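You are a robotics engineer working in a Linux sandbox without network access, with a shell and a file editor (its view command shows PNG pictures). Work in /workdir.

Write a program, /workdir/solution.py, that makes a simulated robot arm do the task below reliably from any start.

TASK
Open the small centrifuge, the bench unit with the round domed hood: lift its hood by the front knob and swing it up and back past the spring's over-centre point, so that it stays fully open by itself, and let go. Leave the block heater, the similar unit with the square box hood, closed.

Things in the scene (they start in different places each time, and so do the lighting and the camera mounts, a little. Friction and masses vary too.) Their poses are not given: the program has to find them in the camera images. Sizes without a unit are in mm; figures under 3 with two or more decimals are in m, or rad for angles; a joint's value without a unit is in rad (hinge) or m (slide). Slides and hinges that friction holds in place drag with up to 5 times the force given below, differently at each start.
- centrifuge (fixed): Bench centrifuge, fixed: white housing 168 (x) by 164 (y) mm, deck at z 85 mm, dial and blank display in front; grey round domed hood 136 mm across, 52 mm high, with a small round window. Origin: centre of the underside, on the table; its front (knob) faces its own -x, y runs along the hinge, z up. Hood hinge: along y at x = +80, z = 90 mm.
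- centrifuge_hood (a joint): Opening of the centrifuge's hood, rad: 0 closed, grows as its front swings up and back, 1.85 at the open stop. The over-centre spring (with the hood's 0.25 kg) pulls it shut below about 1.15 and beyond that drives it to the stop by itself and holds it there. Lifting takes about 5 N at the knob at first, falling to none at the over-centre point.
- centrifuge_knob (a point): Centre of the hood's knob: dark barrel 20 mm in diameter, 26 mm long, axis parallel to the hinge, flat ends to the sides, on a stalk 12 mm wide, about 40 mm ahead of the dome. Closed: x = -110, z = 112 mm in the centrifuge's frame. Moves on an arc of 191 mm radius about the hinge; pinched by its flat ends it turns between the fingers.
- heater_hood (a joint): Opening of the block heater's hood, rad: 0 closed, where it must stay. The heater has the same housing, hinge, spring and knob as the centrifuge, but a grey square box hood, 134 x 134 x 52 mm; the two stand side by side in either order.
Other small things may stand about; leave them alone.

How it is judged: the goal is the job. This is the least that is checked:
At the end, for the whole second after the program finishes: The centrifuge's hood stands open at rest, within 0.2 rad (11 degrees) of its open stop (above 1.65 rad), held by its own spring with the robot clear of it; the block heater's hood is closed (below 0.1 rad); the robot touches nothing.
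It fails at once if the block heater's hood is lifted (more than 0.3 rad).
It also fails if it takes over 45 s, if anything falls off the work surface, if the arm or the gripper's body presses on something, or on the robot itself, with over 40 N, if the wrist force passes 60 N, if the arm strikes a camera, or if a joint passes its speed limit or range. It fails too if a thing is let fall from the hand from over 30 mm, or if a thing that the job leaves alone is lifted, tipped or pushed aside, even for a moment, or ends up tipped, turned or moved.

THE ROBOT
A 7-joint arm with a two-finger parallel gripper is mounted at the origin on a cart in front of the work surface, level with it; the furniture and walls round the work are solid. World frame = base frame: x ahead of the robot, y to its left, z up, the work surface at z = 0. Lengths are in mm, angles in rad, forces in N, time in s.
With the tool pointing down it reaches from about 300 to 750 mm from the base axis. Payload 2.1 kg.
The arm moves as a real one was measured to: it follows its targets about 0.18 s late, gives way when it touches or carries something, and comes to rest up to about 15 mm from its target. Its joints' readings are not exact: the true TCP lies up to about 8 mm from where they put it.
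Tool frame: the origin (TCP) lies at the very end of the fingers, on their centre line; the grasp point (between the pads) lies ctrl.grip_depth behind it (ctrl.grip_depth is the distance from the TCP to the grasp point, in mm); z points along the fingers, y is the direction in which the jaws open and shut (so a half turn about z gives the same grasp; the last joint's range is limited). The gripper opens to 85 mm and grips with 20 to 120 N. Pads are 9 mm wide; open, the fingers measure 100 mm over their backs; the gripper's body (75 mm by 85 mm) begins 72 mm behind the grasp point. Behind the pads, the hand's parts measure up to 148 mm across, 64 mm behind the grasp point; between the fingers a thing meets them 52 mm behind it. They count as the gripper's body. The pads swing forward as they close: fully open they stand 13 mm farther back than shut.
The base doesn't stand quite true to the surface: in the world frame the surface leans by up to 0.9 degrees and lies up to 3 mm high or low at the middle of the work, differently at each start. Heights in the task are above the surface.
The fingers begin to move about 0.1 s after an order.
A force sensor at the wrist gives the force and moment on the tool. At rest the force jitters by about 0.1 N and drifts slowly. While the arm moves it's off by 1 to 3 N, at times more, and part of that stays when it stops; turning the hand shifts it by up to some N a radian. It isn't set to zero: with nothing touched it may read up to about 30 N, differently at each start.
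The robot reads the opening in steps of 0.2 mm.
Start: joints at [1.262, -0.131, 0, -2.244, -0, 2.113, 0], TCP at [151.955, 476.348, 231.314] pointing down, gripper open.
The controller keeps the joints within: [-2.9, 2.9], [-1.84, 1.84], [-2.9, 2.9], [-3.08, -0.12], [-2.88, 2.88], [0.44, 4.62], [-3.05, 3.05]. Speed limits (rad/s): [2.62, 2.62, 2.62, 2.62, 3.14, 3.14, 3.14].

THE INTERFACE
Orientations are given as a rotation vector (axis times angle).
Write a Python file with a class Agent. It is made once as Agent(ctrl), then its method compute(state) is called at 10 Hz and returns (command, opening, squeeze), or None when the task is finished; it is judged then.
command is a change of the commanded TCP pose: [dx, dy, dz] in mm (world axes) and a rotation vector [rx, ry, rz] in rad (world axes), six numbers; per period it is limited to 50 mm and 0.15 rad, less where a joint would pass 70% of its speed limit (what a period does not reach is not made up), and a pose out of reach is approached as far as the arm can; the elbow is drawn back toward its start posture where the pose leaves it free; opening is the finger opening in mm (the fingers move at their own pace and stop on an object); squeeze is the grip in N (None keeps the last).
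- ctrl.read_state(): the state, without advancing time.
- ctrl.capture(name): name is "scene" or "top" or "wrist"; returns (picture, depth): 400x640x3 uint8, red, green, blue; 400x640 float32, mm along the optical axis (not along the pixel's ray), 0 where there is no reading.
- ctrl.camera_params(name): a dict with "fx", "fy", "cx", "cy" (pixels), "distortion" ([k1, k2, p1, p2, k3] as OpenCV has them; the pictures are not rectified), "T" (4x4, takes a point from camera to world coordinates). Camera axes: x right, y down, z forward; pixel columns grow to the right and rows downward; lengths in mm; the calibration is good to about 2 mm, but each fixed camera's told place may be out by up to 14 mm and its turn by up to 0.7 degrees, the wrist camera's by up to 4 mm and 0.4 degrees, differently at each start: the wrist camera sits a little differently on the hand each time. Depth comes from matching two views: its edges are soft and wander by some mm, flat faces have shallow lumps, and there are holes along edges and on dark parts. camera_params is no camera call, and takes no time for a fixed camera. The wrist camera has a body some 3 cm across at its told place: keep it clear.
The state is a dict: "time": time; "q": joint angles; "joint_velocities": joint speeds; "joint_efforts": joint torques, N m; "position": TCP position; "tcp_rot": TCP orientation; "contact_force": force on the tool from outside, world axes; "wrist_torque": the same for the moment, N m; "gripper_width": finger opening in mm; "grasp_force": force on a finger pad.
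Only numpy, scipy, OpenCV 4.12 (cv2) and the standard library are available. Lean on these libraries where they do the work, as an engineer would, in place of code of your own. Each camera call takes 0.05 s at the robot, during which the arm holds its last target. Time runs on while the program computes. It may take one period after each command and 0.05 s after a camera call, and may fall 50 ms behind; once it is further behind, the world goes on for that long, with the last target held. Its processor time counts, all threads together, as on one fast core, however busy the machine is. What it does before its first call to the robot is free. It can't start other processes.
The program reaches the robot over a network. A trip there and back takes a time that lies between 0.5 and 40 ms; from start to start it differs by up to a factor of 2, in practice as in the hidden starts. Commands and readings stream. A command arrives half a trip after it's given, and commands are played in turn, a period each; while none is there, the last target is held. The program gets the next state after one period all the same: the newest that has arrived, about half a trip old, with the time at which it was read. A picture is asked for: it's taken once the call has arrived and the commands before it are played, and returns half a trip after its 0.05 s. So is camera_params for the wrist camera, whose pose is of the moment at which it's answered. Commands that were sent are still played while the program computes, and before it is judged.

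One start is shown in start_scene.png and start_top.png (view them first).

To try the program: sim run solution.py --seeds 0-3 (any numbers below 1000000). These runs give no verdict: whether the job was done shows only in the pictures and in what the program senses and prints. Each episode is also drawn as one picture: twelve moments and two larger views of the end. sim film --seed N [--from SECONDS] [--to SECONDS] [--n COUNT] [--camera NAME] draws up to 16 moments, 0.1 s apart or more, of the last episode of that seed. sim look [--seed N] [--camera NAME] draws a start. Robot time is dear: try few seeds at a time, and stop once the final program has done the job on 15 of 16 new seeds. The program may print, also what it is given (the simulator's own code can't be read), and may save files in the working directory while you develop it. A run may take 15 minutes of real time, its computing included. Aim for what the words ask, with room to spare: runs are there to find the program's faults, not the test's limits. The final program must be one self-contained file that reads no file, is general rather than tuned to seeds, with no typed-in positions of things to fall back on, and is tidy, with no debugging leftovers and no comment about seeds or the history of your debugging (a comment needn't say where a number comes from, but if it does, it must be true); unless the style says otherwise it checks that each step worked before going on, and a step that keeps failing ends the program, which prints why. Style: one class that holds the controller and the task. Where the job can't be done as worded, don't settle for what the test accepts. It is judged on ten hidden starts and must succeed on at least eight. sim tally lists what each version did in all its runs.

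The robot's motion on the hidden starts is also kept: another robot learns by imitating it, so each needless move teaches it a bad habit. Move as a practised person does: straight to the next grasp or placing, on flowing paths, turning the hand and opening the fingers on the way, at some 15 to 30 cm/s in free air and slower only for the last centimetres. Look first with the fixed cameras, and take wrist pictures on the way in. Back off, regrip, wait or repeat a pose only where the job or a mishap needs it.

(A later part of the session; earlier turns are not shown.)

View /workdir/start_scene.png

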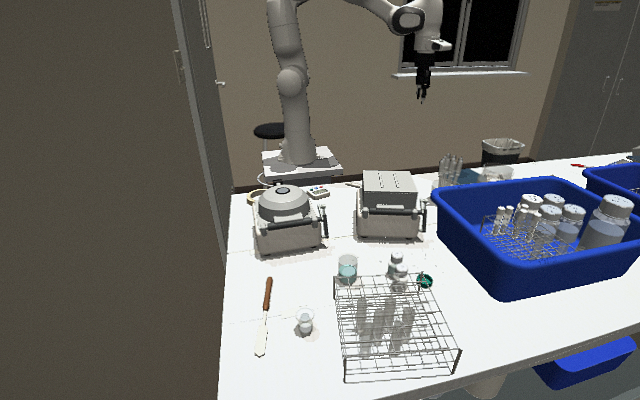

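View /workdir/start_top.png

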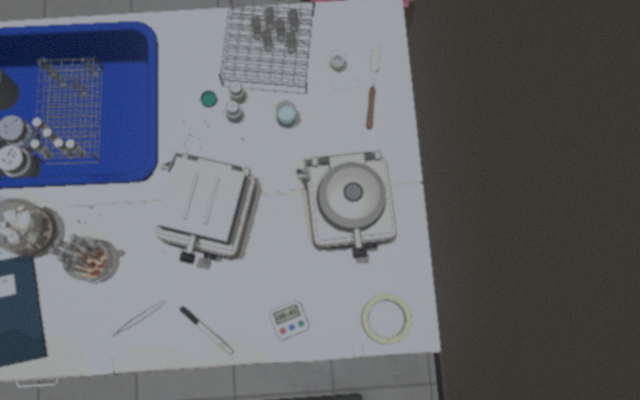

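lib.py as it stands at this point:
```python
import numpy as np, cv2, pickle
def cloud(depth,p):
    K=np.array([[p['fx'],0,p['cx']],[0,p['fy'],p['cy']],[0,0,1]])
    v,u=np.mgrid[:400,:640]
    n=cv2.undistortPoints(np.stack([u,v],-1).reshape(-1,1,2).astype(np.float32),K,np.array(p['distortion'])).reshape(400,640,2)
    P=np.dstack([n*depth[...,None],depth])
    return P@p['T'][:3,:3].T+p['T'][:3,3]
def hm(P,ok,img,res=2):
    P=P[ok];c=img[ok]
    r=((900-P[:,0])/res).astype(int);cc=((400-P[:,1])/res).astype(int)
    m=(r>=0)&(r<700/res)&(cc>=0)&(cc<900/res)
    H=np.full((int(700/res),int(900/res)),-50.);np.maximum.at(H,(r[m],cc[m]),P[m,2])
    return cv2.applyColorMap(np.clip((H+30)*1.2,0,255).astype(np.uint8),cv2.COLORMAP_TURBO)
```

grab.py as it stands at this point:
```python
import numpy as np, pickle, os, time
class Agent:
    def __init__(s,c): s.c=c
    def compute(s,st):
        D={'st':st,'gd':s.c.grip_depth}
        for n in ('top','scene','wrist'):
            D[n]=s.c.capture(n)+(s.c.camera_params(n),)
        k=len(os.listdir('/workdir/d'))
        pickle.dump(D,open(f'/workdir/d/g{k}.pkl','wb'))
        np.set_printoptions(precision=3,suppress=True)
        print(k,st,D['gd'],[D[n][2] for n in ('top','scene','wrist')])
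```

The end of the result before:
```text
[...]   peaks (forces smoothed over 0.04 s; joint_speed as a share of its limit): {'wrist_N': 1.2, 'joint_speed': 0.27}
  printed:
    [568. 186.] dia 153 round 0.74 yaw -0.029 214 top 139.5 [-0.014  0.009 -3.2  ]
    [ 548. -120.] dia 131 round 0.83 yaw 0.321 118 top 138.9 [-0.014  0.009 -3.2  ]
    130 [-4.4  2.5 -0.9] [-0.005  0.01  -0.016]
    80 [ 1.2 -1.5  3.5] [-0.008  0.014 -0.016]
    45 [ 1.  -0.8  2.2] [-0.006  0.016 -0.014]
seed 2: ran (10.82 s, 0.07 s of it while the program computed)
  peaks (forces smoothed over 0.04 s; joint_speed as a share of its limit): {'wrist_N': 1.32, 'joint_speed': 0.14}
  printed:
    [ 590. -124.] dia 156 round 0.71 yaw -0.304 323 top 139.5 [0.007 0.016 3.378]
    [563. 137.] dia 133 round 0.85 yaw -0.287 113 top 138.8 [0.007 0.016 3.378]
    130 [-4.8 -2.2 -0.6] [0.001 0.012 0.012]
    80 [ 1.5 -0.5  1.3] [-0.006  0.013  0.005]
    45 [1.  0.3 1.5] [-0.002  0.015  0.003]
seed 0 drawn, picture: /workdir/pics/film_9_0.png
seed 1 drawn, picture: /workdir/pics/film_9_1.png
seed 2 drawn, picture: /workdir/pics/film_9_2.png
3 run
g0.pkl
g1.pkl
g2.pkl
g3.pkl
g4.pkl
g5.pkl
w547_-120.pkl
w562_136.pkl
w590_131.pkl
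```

```bash
cd /workdir; python3 -c "
from lib import *
import glob
from scipy.spatial.transform import Rotation as R
np.set_printoptions(precision=3,suppress=True)
rows=[]
for f in sorted(glob.glob('d/w*')):
    D=pickle.load(open(f,'rb'));r=[];r2=[]
    for tag,(i,d),p,a,b,c,st in D['shots']:
        T=np.eye(4);T[:3,:3]=R.from_rotvec(c['tcp_rot']).as_matrix();T[:3,3]=c['position']
        print(tag,st['time'],a['time'],b['time'],c['time'],(np.linalg.inv(T)@p['T'])[:3,3])
        if tag in(130,80,45):
            P=cloud(d,p)
            z=cv2.applyColorMap(np.clip((P[...,2]-40)*2.2,0,255).astype(np.uint8),cv2.COLORMAP_TURBO);z[d==0]=0
            r.append(i[...,::-1]);r2.append(z)
    rows+=[np.hstack(r),np.hstack(r2)]
print((np.linalg.inv(T)@p['T']))
cv2.imwrite('m.png',np.vstack(rows[:4]))
for st,p in D['log'][:45]: print(round(st['time'],3),p.round(1),(st['position']-p).round(1),st['contact_force'].round(1))
"
```

View /workdir/m.png

View /workdir/pics/film_9_1.png

```text
start 0.0 0.0667 0.15 0.1833 [ -68.813   11.035 -170.535]
130 4.0833 4.0833 4.1667 4.2 [ -68.812   11.03  -170.538]
80 5.8 5.8 5.8833 5.9167 [ -68.811   11.034 -170.546]
45 7.5167 7.5167 7.6 7.625 [ -68.814   11.033 -170.544]
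moving 8.325 8.325 8.4083 8.4417 [ -68.814   11.034 -170.54 ]
start 0.0 0.0667 0.1417 0.175 [ -68.813   11.034 -170.541]
130 4.05 4.05 4.1333 4.1583 [ -68.807   11.036 -170.539]
80 5.7583 5.7583 5.8417 5.875 [ -68.805   11.04  -170.546]
45 7.475 7.475 7.55 7.5833 [ -68.812   11.038 -170.542]
moving 8.2833 8.2833 8.3667 8.3917 [ -69.067   10.147 -171.693]
start 0.0 0.0667 0.15 0.175 [ -68.814   11.028 -170.542]
130 4.0833 4.0833 4.1667 4.2 [ -68.814   11.034 -170.54 ]
80 5.8 5.8 5.8833 5.9083 [ -68.81    11.031 -170.544]
45 7.5083 7.5083 7.5917 7.625 [ -68.816   11.032 -170.54 ]
moving 8.325 8.325 8.4083 8.4333 [ -68.815   11.025 -170.537]
[[   0.001    0.97     0.243  -68.815]
 [  -1.       0.001    0.      11.025]
 [   0.      -0.243    0.97  -170.537]
 [   0.       0.       0.       1.   ]]
0.383 [153.1 475.8 232.1] [-1.   1.  -0.1] [  9.4  18.3 -30.9]
0.483 [156.  472.9 232.3] [-3.9  3.9 -0.2] [  9.3  18.2 -31.3]
0.583 [160.7 468.3 232.5] [-7.7  8.2 -0.4] [  8.5  18.7 -31.4]
0.683 [167.1 462.  232.8] [-11.2  13.5  -0.8] [  8.2  18.7 -30.6]
0.783 [175.  454.3 233.2] [-14.   19.5  -1.2] [  8.1  18.9 -30.6]
0.883 [184.2 445.2 233.7] [-16.4  24.9  -2.1] [  8.6  18.5 -31.2]
0.983 [194.7 434.9 234.2] [-18.8  28.8  -3. ] [  8.6  18.4 -31.7]
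1.083 [206.3 423.6 234.8] [-20.7  31.3  -3.3] [  9.2  19.7 -30.6]
1.183 [218.9 411.3 235.5] [-22.2  33.1  -2.9] [  9.8  18.1 -30.8]
1.283 [232.3 398.1 236.2] [-23.5  34.7  -2.4] [  8.6  18.7 -30.6]
1.383 [246.3 384.4 236.9] [-24.5  35.9  -2. ] [ 10.   19.8 -30.5]
1.483 [261.  370.  237.6] [-25.4  36.8  -1.8] [ 10.   18.9 -30.1]
1.583 [276.  355.3 238.4] [-26.1  37.3  -1.8] [  9.6  19.3 -30.3]
1.683 [291.3 340.3 239.2] [-26.5  37.5  -1.9] [  9.5  18.3 -31.2]
1.783 [306.7 325.2 239.9] [-26.8  37.5  -2. ] [  8.   18.8 -31.5]
1.883 [322.2 310.  240.7] [-26.9  37.1  -2. ] [ 10.6  17.9 -31.1]
1.983 [337.5 295.  241.5] [-26.8  36.5  -2. ] [ 10.   17.5 -30.6]
2.083 [352.5 280.3 242.3] [-26.5  35.7  -2. ] [  9.8  17.7 -30.7]
2.183 [367.1 266.  243. ] [-26.   34.6  -2.1] [  9.   18.2 -31.2]
2.283 [381.2 252.2 243.7] [-25.2  33.3  -2.1] [ 11.   18.6 -30.2]
2.383 [394.6 239.1 244.4] [-24.4  31.7  -2. ] [  9.8  16.9 -31.5]
2.483 [407.1 226.8 245.1] [-23.8  29.5  -1.7] [  9.8  17.3 -30.9]
2.583 [418.7 215.4 245.6] [-23.5  26.8  -1.4] [ 10.1  17.3 -30.5]
2.683 [429.2 205.1 246.2] [-23.4  23.8  -1. ] [ 10.3  17.4 -31.4]
2.783 [438.5 196.  246.7] [-23.4  20.6  -0.6] [ 11.8  17.3 -32. ]
2.883 [446.3 188.3 247.1] [-23.1  17.3  -0.7] [ 10.5  16.1 -30.4]
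2.983 [452.7 182.1 247.4] [-22.3  14.   -1.3] [ 10.4  16.2 -30.4]
3.083 [457.4 177.5 247.6] [-20.2  10.8  -1.7] [ 11.   17.9 -30.2]
3.183 [460.4 174.6 247.8] [-16.9   7.3  -1.8] [ 10.4  16.6 -31.1]
3.283 [461.4 173.6 247.8] [-12.9   3.6  -1.9] [ 10.7  16.6 -30.7]
3.383 [461.4 173.6 247.8] [-9.3  0.4 -2. ] [ 10.3  16.7 -31.1]
3.483 [461.4 173.6 247.8] [-7.4 -1.3 -2.1] [ 10.4  17.1 -30.7]
3.583 [461.4 173.6 247.8] [-6.8 -1.6 -2.1] [ 10.3  16.8 -30.6]
3.683 [461.4 173.6 247.8] [-6.7 -1.5 -2. ] [ 10.3  17.2 -30.7]
3.783 [461.4 173.6 247.8] [-6.7 -1.4 -1.9] [ 10.2  16.8 -30.8]
3.883 [461.4 173.6 247.8] [-6.6 -1.6 -1.7] [ 10.3  17.  -30.8]
3.983 [461.4 173.6 247.8] [-6.4 -1.9 -1.6] [ 10.2  17.  -30.5]
4.083 [461.4 173.6 247.8] [-6.2 -2.2 -1.4] [ 10.2  16.9 -30.7]
4.3 [461.8 173.5 245.7] [-6.3 -2.6  0.8] [ 10.3  17.1 -30.6]
4.4 [462.8 173.1 240.2] [-7.1 -2.3  6.2] [  9.9  17.2 -30.4]
4.5 [464.4 172.6 232.3] [-7.6 -1.8 13. ] [ 10.3  17.1 -30.5]
4.6 [466.1 172.  223.3] [-7.3 -1.2 18.9] [ 10.5  17.3 -30.3]
4.7 [467.8 171.5 214.3] [-6.  -0.5 22.4] [ 10.   16.5 -29.9]
4.8 [469.3 171.  206.5] [-4.3  0.1 22.4] [ 10.2  16.7 -30.8]
4.9 [470.4 170.6 200.9] [-2.8  0.3 18.6] [ 10.9  16.6 -30.3]
```

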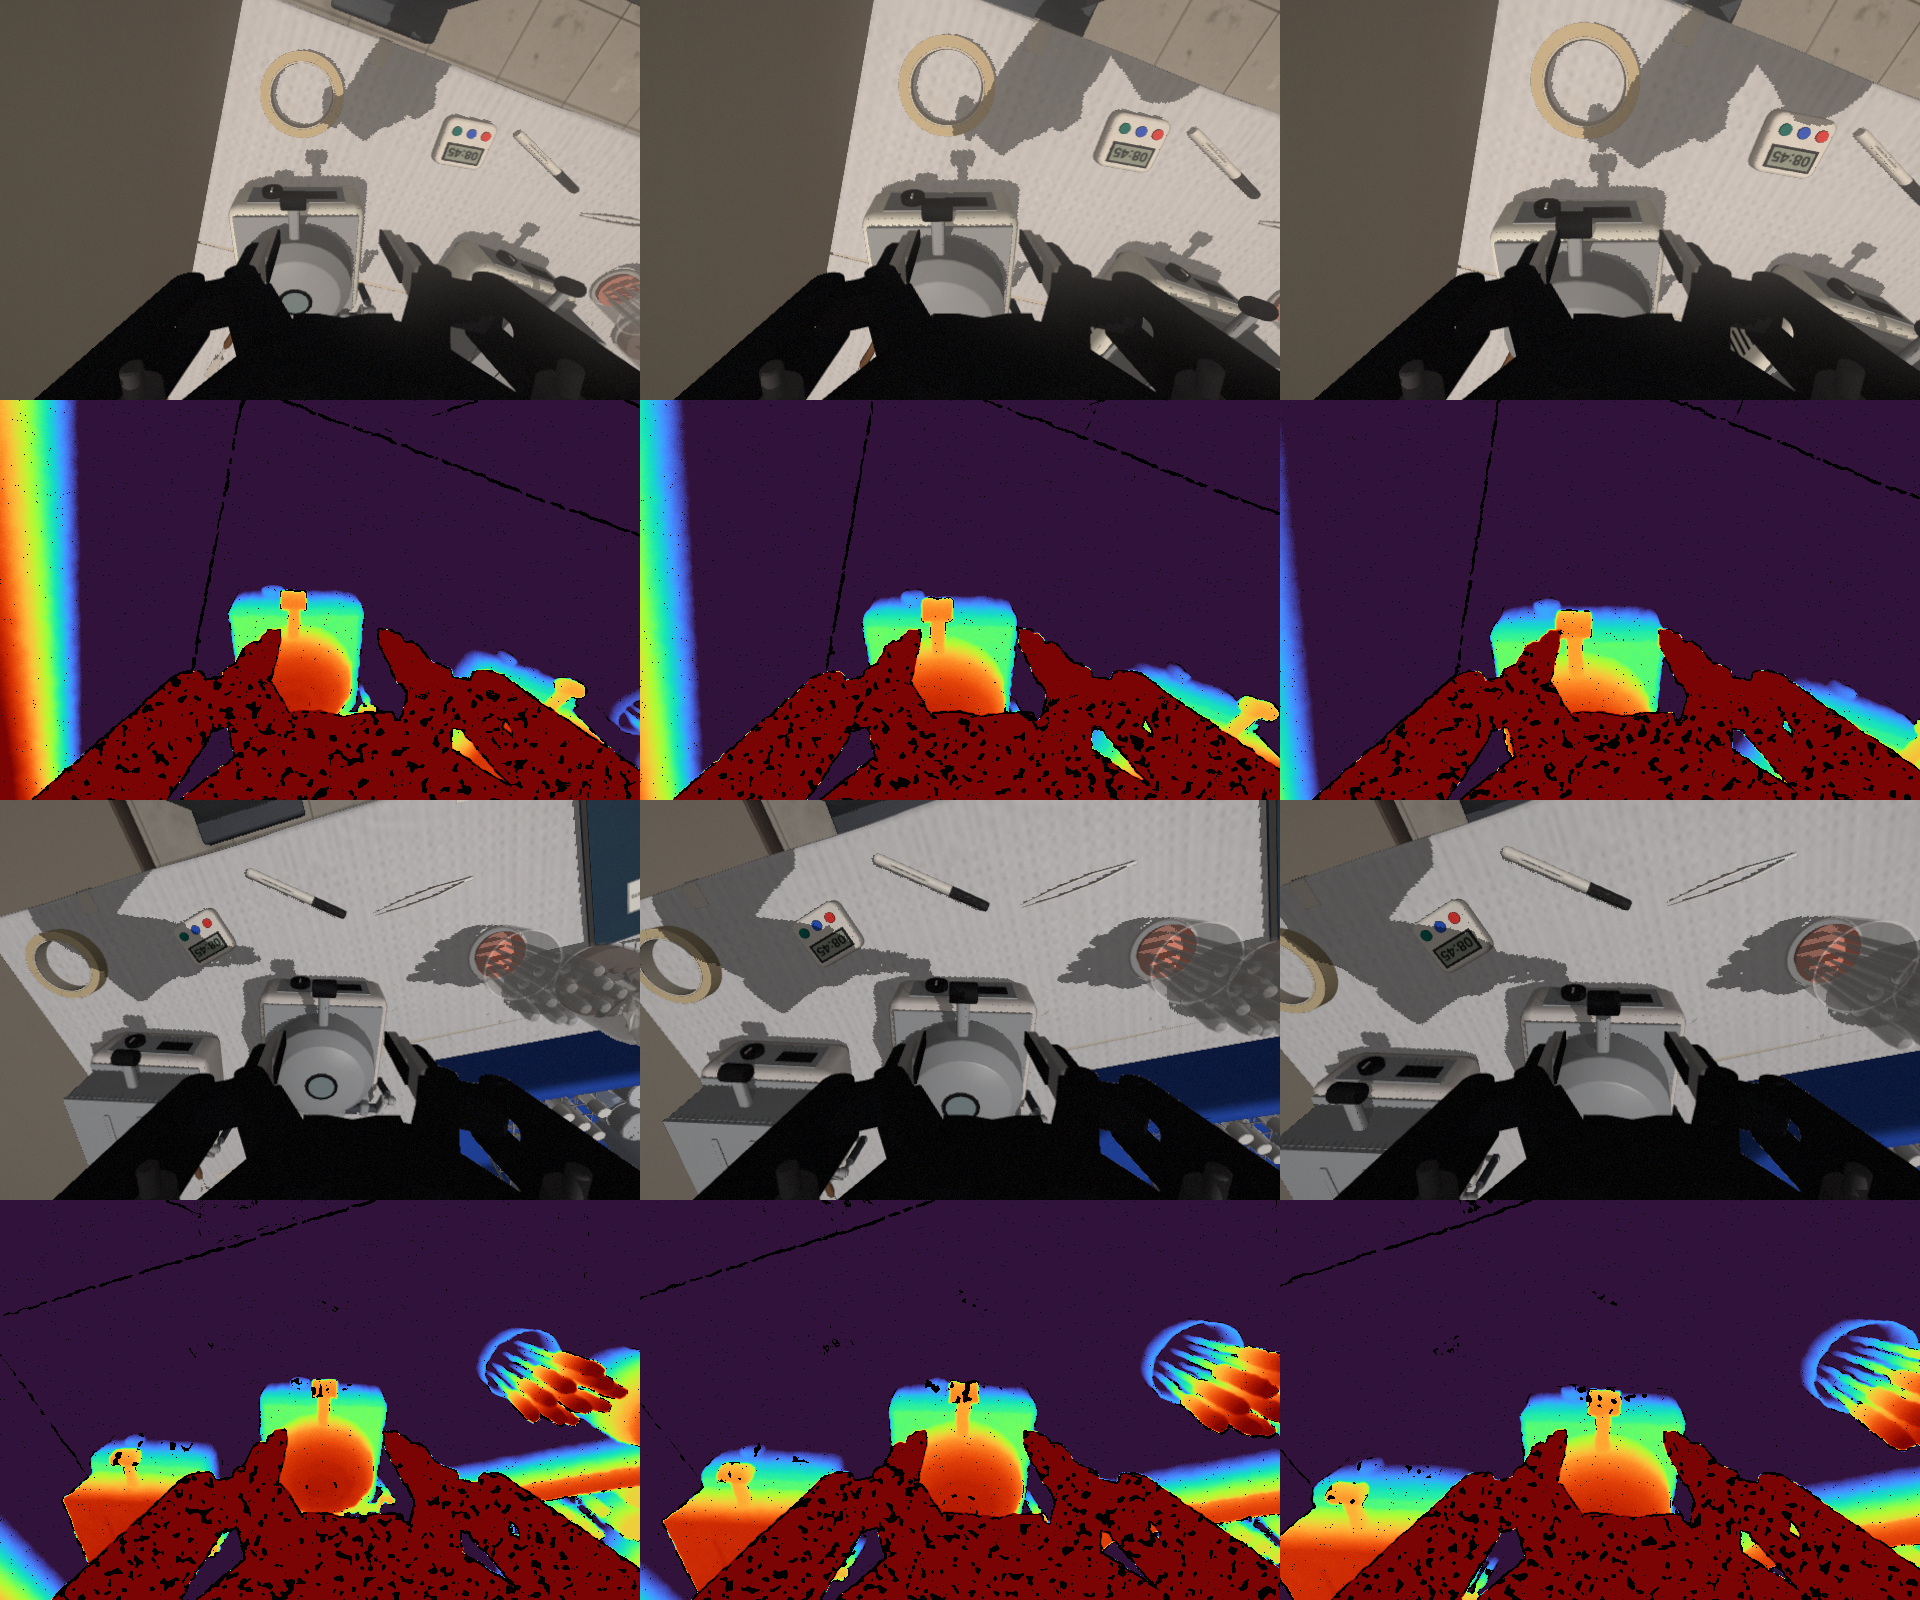

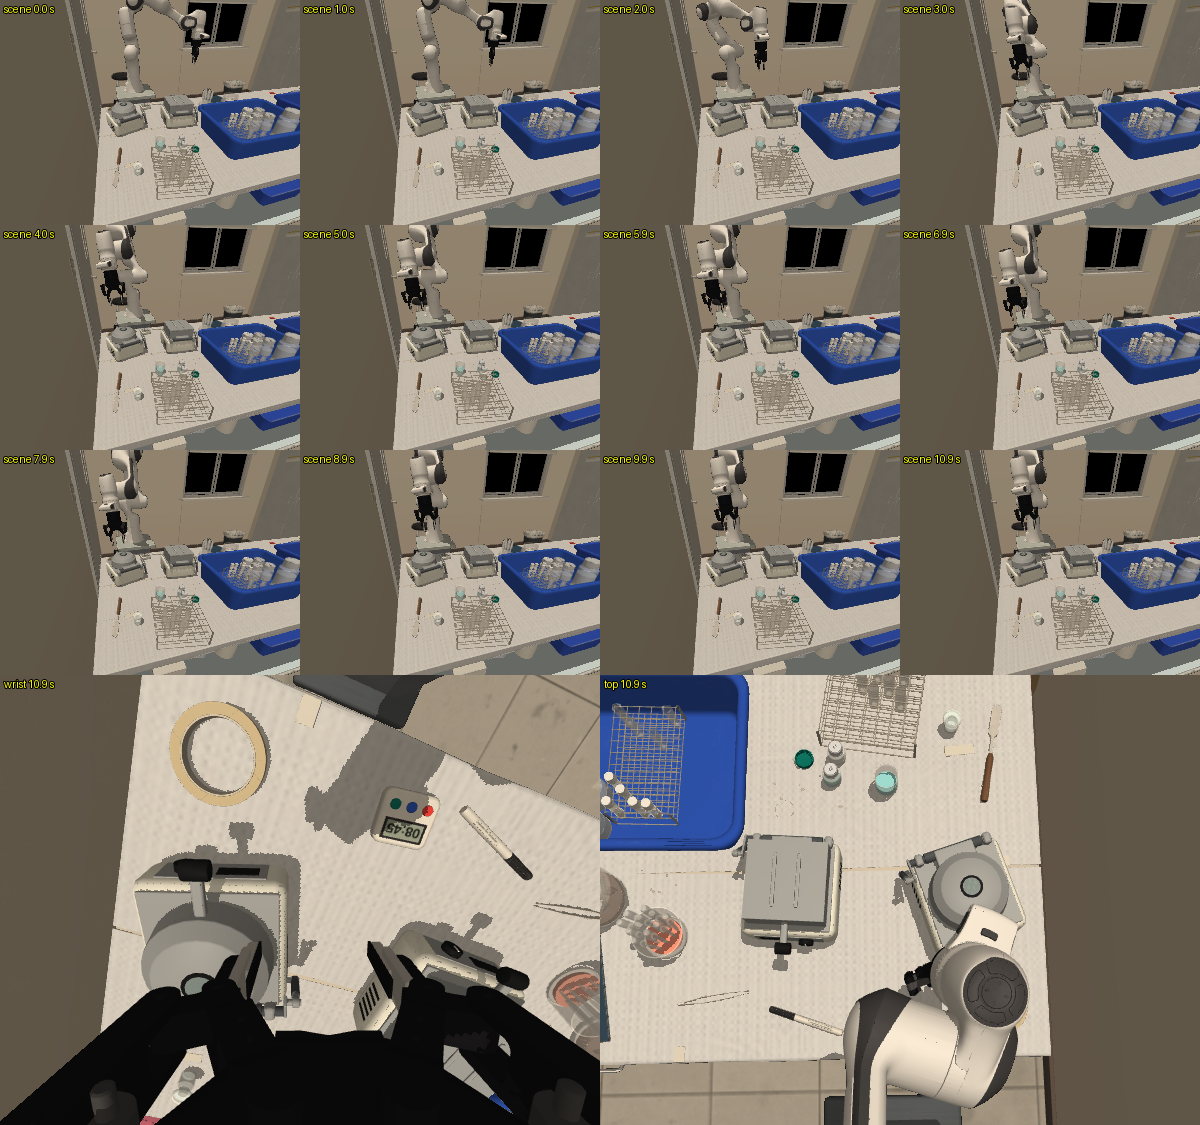

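```bash
cd /workdir; cat > v.py <<'E'
from lib import *
import glob
from scipy.spatial.transform import Rotation as R
np.set_printoptions(precision=2,suppress=True)
rows=[]
def plot(x,y,xr,yr,s,c=None):
    im=np.full((int((yr[1]-yr[0])*s),int((xr[1]-xr[0])*s),3),255,np.uint8)
    for g in range(-200,200,10):
        col=(200,200,200) if g%50 else (120,120,255)
        cv2.line(im,(int((g-xr[0])*s),0),(int((g-xr[0])*s),9999),col);cv2.line(im,(0,int((yr[1]-g)*s)),(9999,int((yr[1]-g)*s)),col)
    u=((x-xr[0])*s).astype(int);v=((yr[1]-y)*s).astype(int);m=(u>=0)&(v>=0)&(u<im.shape[1])&(v<im.shape[0])
    im[v[m],u[m]]=0 if c is None else c[m]
    return cv2.erode(im,np.ones((2,2),np.uint8))
for f in sorted(glob.glob('d/w*')):
    D=pickle.load(open(f,'rb'))
    tag,(i,d),p,a,b,c,st=D['shots'][1]
    P=(cloud(d,p)[d>0]-D['o'])@R.from_euler('z',D['yaw']).as_matrix()
    P=P[(P[:,2]<160)&(np.abs(P[:,1])<110)]
    k=P[(P[:,2]>105)&(P[:,0]<-90)];y0=np.median(k[:,1])
    S=P[np.abs(P[:,1]-y0)<5];S2=P[(np.abs(P[:,1]-y0)>15)&(np.abs(P[:,1]-y0)<70)&(P[:,2]<100)]
    Q=P[P[:,2]>30]
    col=cv2.applyColorMap(np.clip((Q[:,2]-40)*2.2,0,255).astype(np.uint8)[:,None],cv2.COLORMAP_TURBO)[:,0]
    rows.append(np.hstack([plot(S[:,0],S[:,2],(-140,50),(-10,150),3),plot(S2[:,0],S2[:,2],(-140,50),(-10,150),3),plot(Q[:,1],Q[:,0],(-130,130),(-140,20),3,col)]))
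cv2.imwrite('m.png',np.vstack(rows))
rows=[]
for f in sorted(glob.glob('d/w*')):
    D=pickle.load(open(f,'rb'));r=[]
    for j in (0,3):
        tag,(i,d),p,a,b,c,st=D['shots'][j]
        r.append(cv2.resize(((i[170:320,200:500,::-1]/255)**.6*255).astype(np.uint8),None,fx=3,fy=3,interpolation=cv2.INTER_NEAREST))
    rows.append(np.hstack(r))
cv2.imwrite('m2.png',np.vstack(rows))
E
python3 v.py
```

View /workdir/m.png

View /workdir/m2.png

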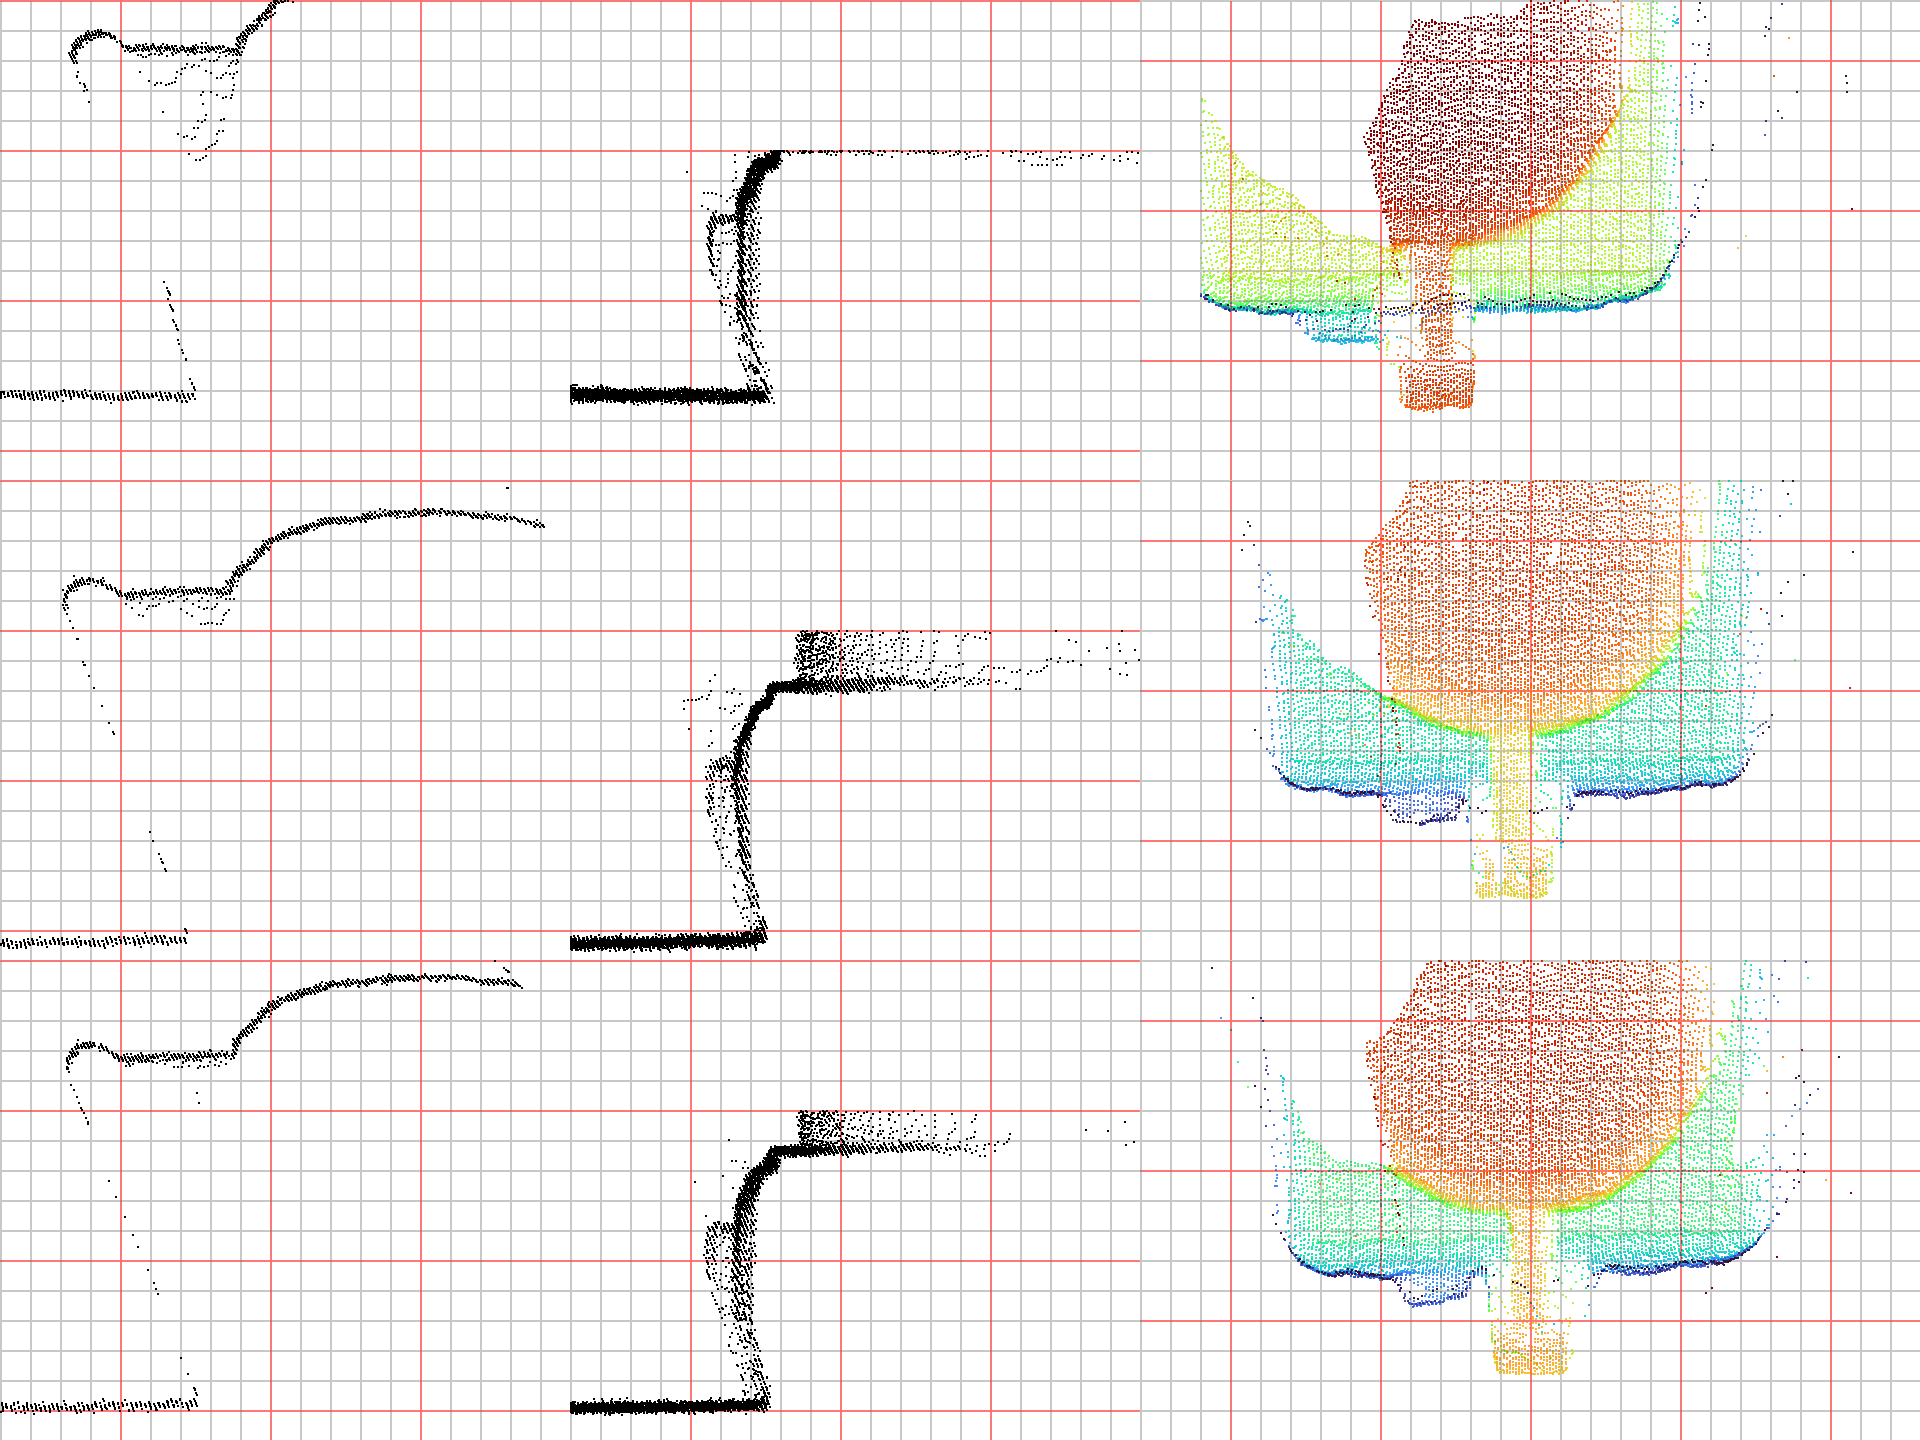

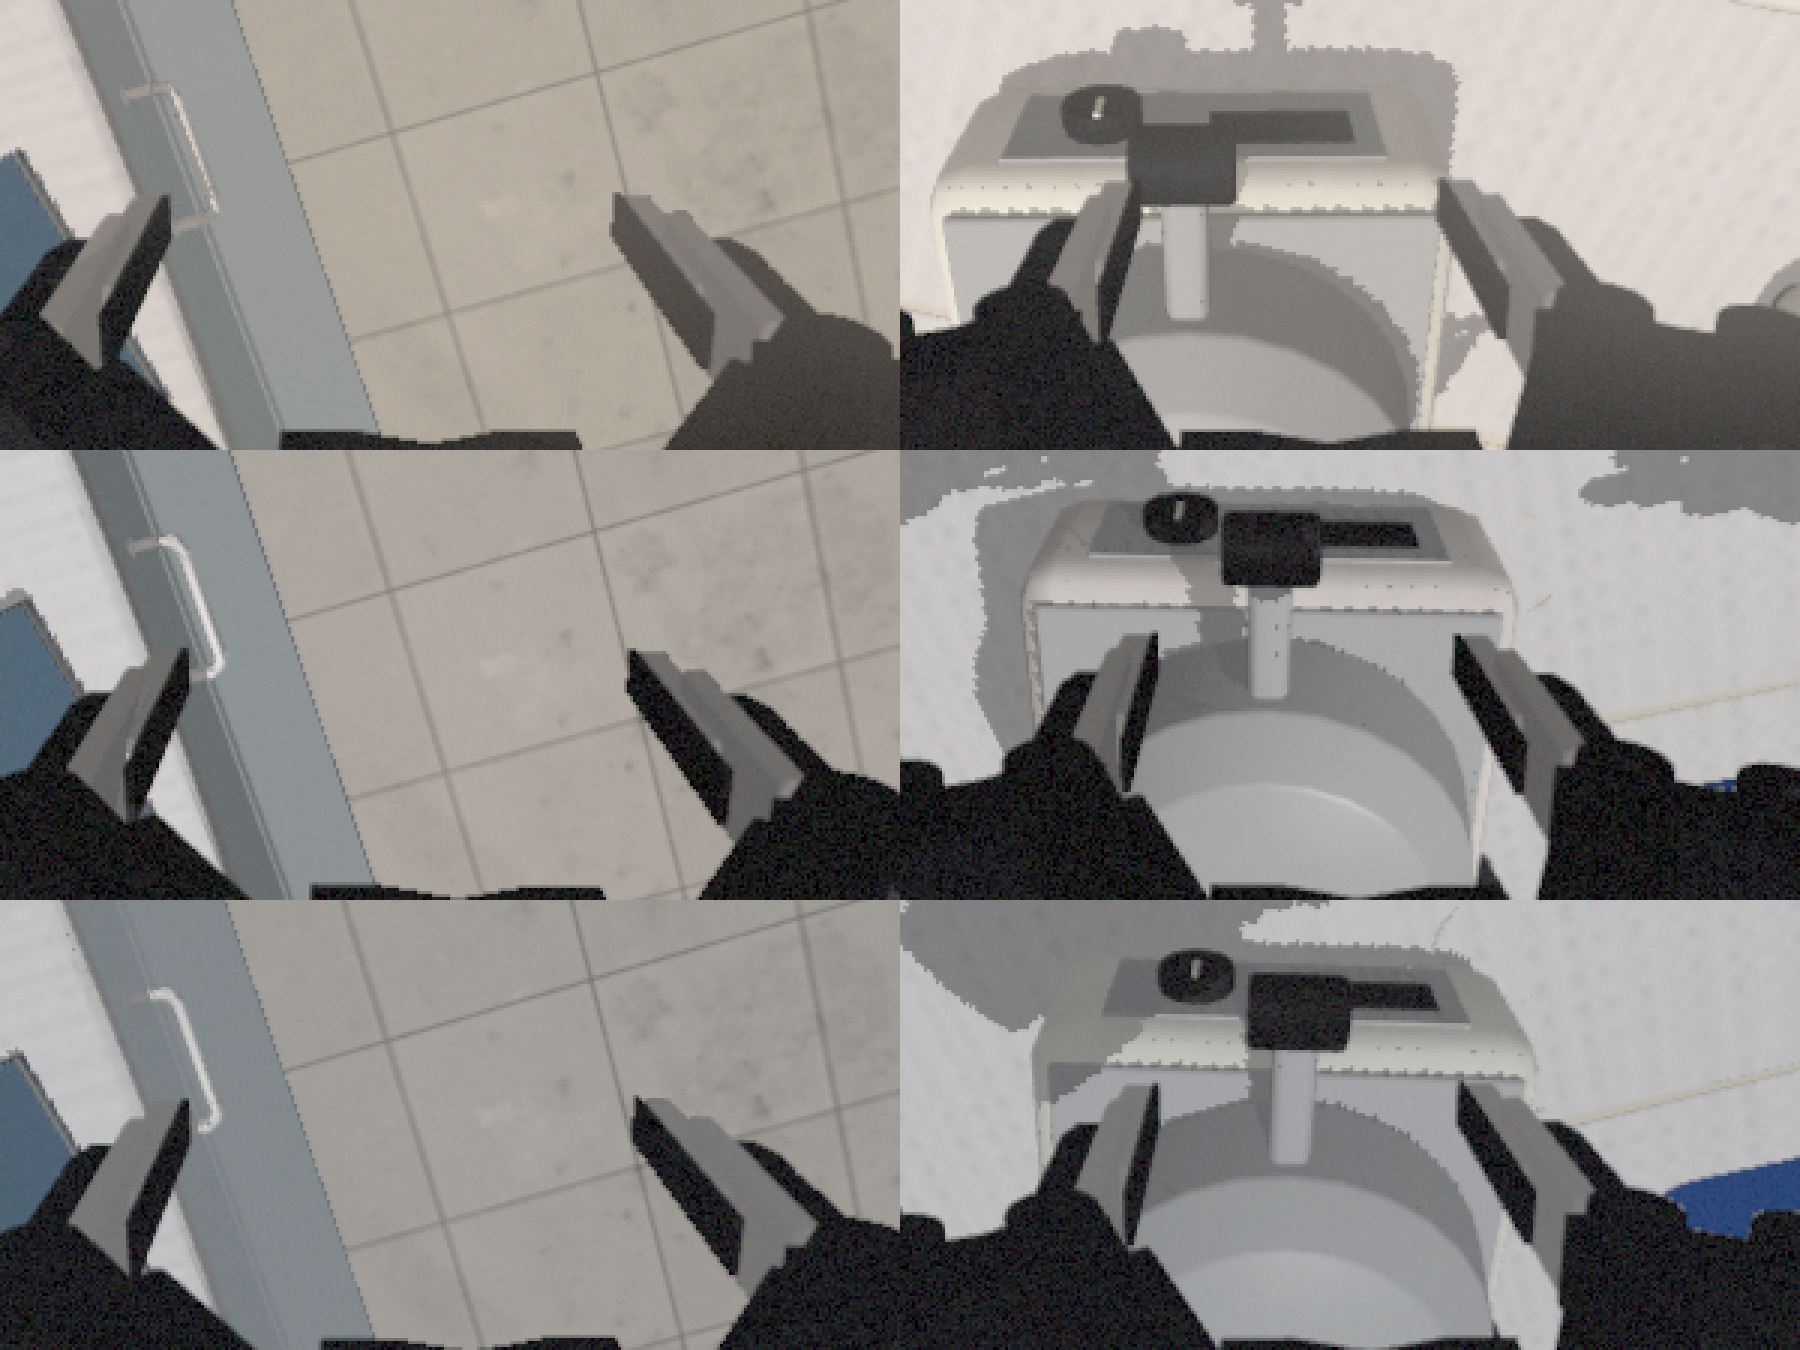

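```bash
cd /workdir; cat > v2.py <<'E'
exec(open('v.py').read().split('for f in')[0])
for k in range(6):
    D=pickle.load(open(f'd/g{k}.pkl','rb'));i,d,p=D['wrist'];st=D['st']
    P=(cloud(d,p)[d>0]-st['position'])@R.from_rotvec(st['tcp_rot']).as_matrix();c=i[d>0][:,::-1]
    m=(P[:,2]<10)&(P[:,2]>-70)&(np.abs(P[:,0])<40)&(np.abs(P[:,1])<70);P=P[m];c=c[m]
    rows.append(np.hstack([plot(P[:,1],P[:,2],(-70,70),(-70,10),4,c),plot(P[:,0],P[:,2],(-30,30),(-70,10),4,c)]))
    out=[]
    for s in(-1,1):
        F=P[(P[:,1]*s>0)&(P[:,2]>-40)]
        out+=[np.percentile(F[:,0],[20,50]),np.percentile(F[:,1]*s,[10,50,90]),np.percentile(F[:,2],98).round(1)]
    print(k,*out)
cv2.imwrite('m.png',np.hstack([np.vstack(rows[:3]),np.vstack(rows[3:])]))
E
python3 v2.py
cat > fit.py <<'E'
from lib import *
import glob,time
from scipy.spatial.transform import Rotation as R
from scipy.optimize import least_squares
np.set_printoptions(precision=2,suppress=True)
def box(q): return np.linalg.norm(np.maximum(q,0),axis=1)+np.minimum(q.max(1),0)
def sdf(P,g):
    x,y,z=P.T;r=np.hypot(x-g[8],y)
    h=box(np.abs(P-[0,0,0])-(np.array([g[0],82,85])-g[1]))-g[1]
    dome=np.max([r-g[2]+g[9]*(z-90),(r*.75+(z-90)*.66)-g[3],np.hypot(r,z-(g[4]-g[5]))-g[5],85-z],0)
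    st=box(np.abs(P-[-85,0,g[6]-5])-[25,6,5])
    kn=box(np.c_[np.hypot(x+110,z-112)-10,np.abs(y)-13])
    return np.min([h,dome,st,kn],0)
g0=np.array([84,15,66,65,142,130,117,0,0,0.])
def loc(P,v): return (P-v[:3])@R.from_euler('z',v[3]/100).as_matrix()
def fit(P,v,g):
    for s in(8,1.5):
        v=least_squares(lambda v:sdf(loc(P,v),g),v,loss='cauchy',f_scale=s,xtol=1e-4,ftol=1e-3).x
    return v
S=[]
for f in sorted(glob.glob('d/w*')):
    D=pickle.load(open(f,'rb'))
    for tag,(i,d),p,a,b,c,st in D['shots'][1:]:
        P=cloud(d,p)[d>0];Q=(P-c['position'])@R.from_rotvec(c['tcp_rot']).as_matrix();P=P[Q[:,2]>8]
        v=np.r_[D['o'],D['yaw']*100];L=loc(P,v)
        P=P[(L[:,2]>45)&(L[:,2]<180)&(np.abs(L[:,1])<110)&(np.abs(L[:,0]+30)<130)];P=P[::len(P)//1500]
        t=time.time();v=fit(P,v,g0);e=np.abs(sdf(loc(P,v),g0));print(tag,v,len(P),np.median(e).round(2),(e<3).mean().round(2),round(time.time()-t,3),v[:3]+R.from_euler('z',v[3]/100).apply([-110,0,112]))
        if tag!='moving':S.append((P,v))
def res(w): return np.concatenate([sdf(loc(P,v+w[10+4*j:14+4*j]),w[:10]) for j,(P,v) in enumerate(S)])
w=least_squares(res,np.r_[g0,np.zeros(4*len(S))],loss='cauchy',f_scale=1).x;print(w[:10],w[10:].reshape(-1,4))
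L=np.vstack([loc(P,v+w[10+4*j:14+4*j]) for j,(P,v) in enumerate(S)]);r=np.hypot(L[:,0],L[:,1])
m=(L[:,2]>88)&((np.abs(L[:,1])>12)|(r<55))&(r<75)
for z in range(90,144,4): k=m&(np.abs(L[:,2]-z)<1);print(z,np.median(r[k]).round(1),end='; ')
E
python3 fit.py
```

View /workdir/m.png

```text
0 [-5.27 -4.08] [42.26 44.79 53.04] 1.5 [-5.49 -4.64] [43.18 45.53 50.87] 4.2
1 [-4.26 -2.64] [39.42 40.88 48.42] -1.2 [-4.01 -2.97] [45.36 47.59 53.56] 2.6
2 [-3.42 -2.24] [43.35 45.1  51.12] -7.1 [-3.38 -2.35] [41.81 44.43 51.89] 2.0
3 [-2.88 -1.05] [42.52 44.44 52.12] -2.8 [-3.73 -2.29] [42.17 44.76 52.19] -5.0
4 [-8.39 -6.69] [43.18 44.58 50.88] 3.6 [-8.9  -7.45] [41.92 44.03 48.29] 0.7
5 [-7.21 -5.36] [42.19 44.44 52.64] -1.8 [-7.91 -5.59] [42.82 45.44 53.23] 0.1
130 [ 560.29 -151.72    4.82   30.55] 1577 1.06 0.87 0.031 [ 455.39 -184.8   116.82]
80 [ 560.26 -149.48    4.72   30.36] 1545 1.1 0.88 0.04 [ 455.29 -182.36  116.72]
45 [ 560.12 -148.41    4.27   30.63] 1579 1.17 0.88 0.041 [ 455.23 -181.58  116.27]
moving [ 559.55 -138.22   17.37   31.22] 1547 1.14 0.83 0.041 [ 454.87 -172.01  129.37]
130 [561.57 130.38   7.18 -30.64] 1681 1.16 0.85 0.037 [456.69 163.56 119.18]
80 [560.28 132.31   6.19 -28.98] 1621 1.16 0.87 0.037 [454.87 163.74 118.19]
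45 [559.31 132.96   5.64 -29.68] 1626 1.27 0.85 0.028 [454.12 165.13 117.64]
moving [558.32 143.71  17.16 -28.63] 1622 1.46 0.86 0.036 [452.79 174.77 129.16]
130 [590.65 128.36  11.56 -34.92] 1515 1.21 0.84 0.03 [487.29 166.   123.56]
80 [589.7  130.68  10.45 -34.87] 1638 1.19 0.87 0.035 [486.32 168.26 122.45]
45 [588.75 131.73  10.   -34.45] 1632 1.26 0.83 0.026 [485.21 168.88 122.  ]
moving [588.6  140.84  21.06 -33.06] 1572 1.3 0.83 0.037 [484.56 176.54 133.06]
[ 85.69  21.12  67.57  67.31 142.43 153.06 116.25 153.36  -0.56   0.11] [[ 1.57 -0.92 -0.44 -1.11]
 [ 1.57 -0.74 -0.39 -0.62]
 [ 1.54 -0.24  0.1  -0.38]
 [ 1.26 -0.92 -0.82  0.77]
 [ 1.21 -1.38 -0.66 -0.1 ]
 [ 1.27 -1.29 -0.61  0.7 ]
 [ 1.31 -1.24 -0.77 -0.13]
 [ 1.03 -1.57 -0.6   0.24]
 [ 1.18 -1.46 -0.63  0.26]]
90 68.0; 94 67.7; 98 67.2; 102 66.8; 106 66.4; 110 65.9; 114 65.4; 118 65.1; 122 62.4; 126 58.6; 130 54.5; 134 49.6; 138 37.8; 142 14.0;
```

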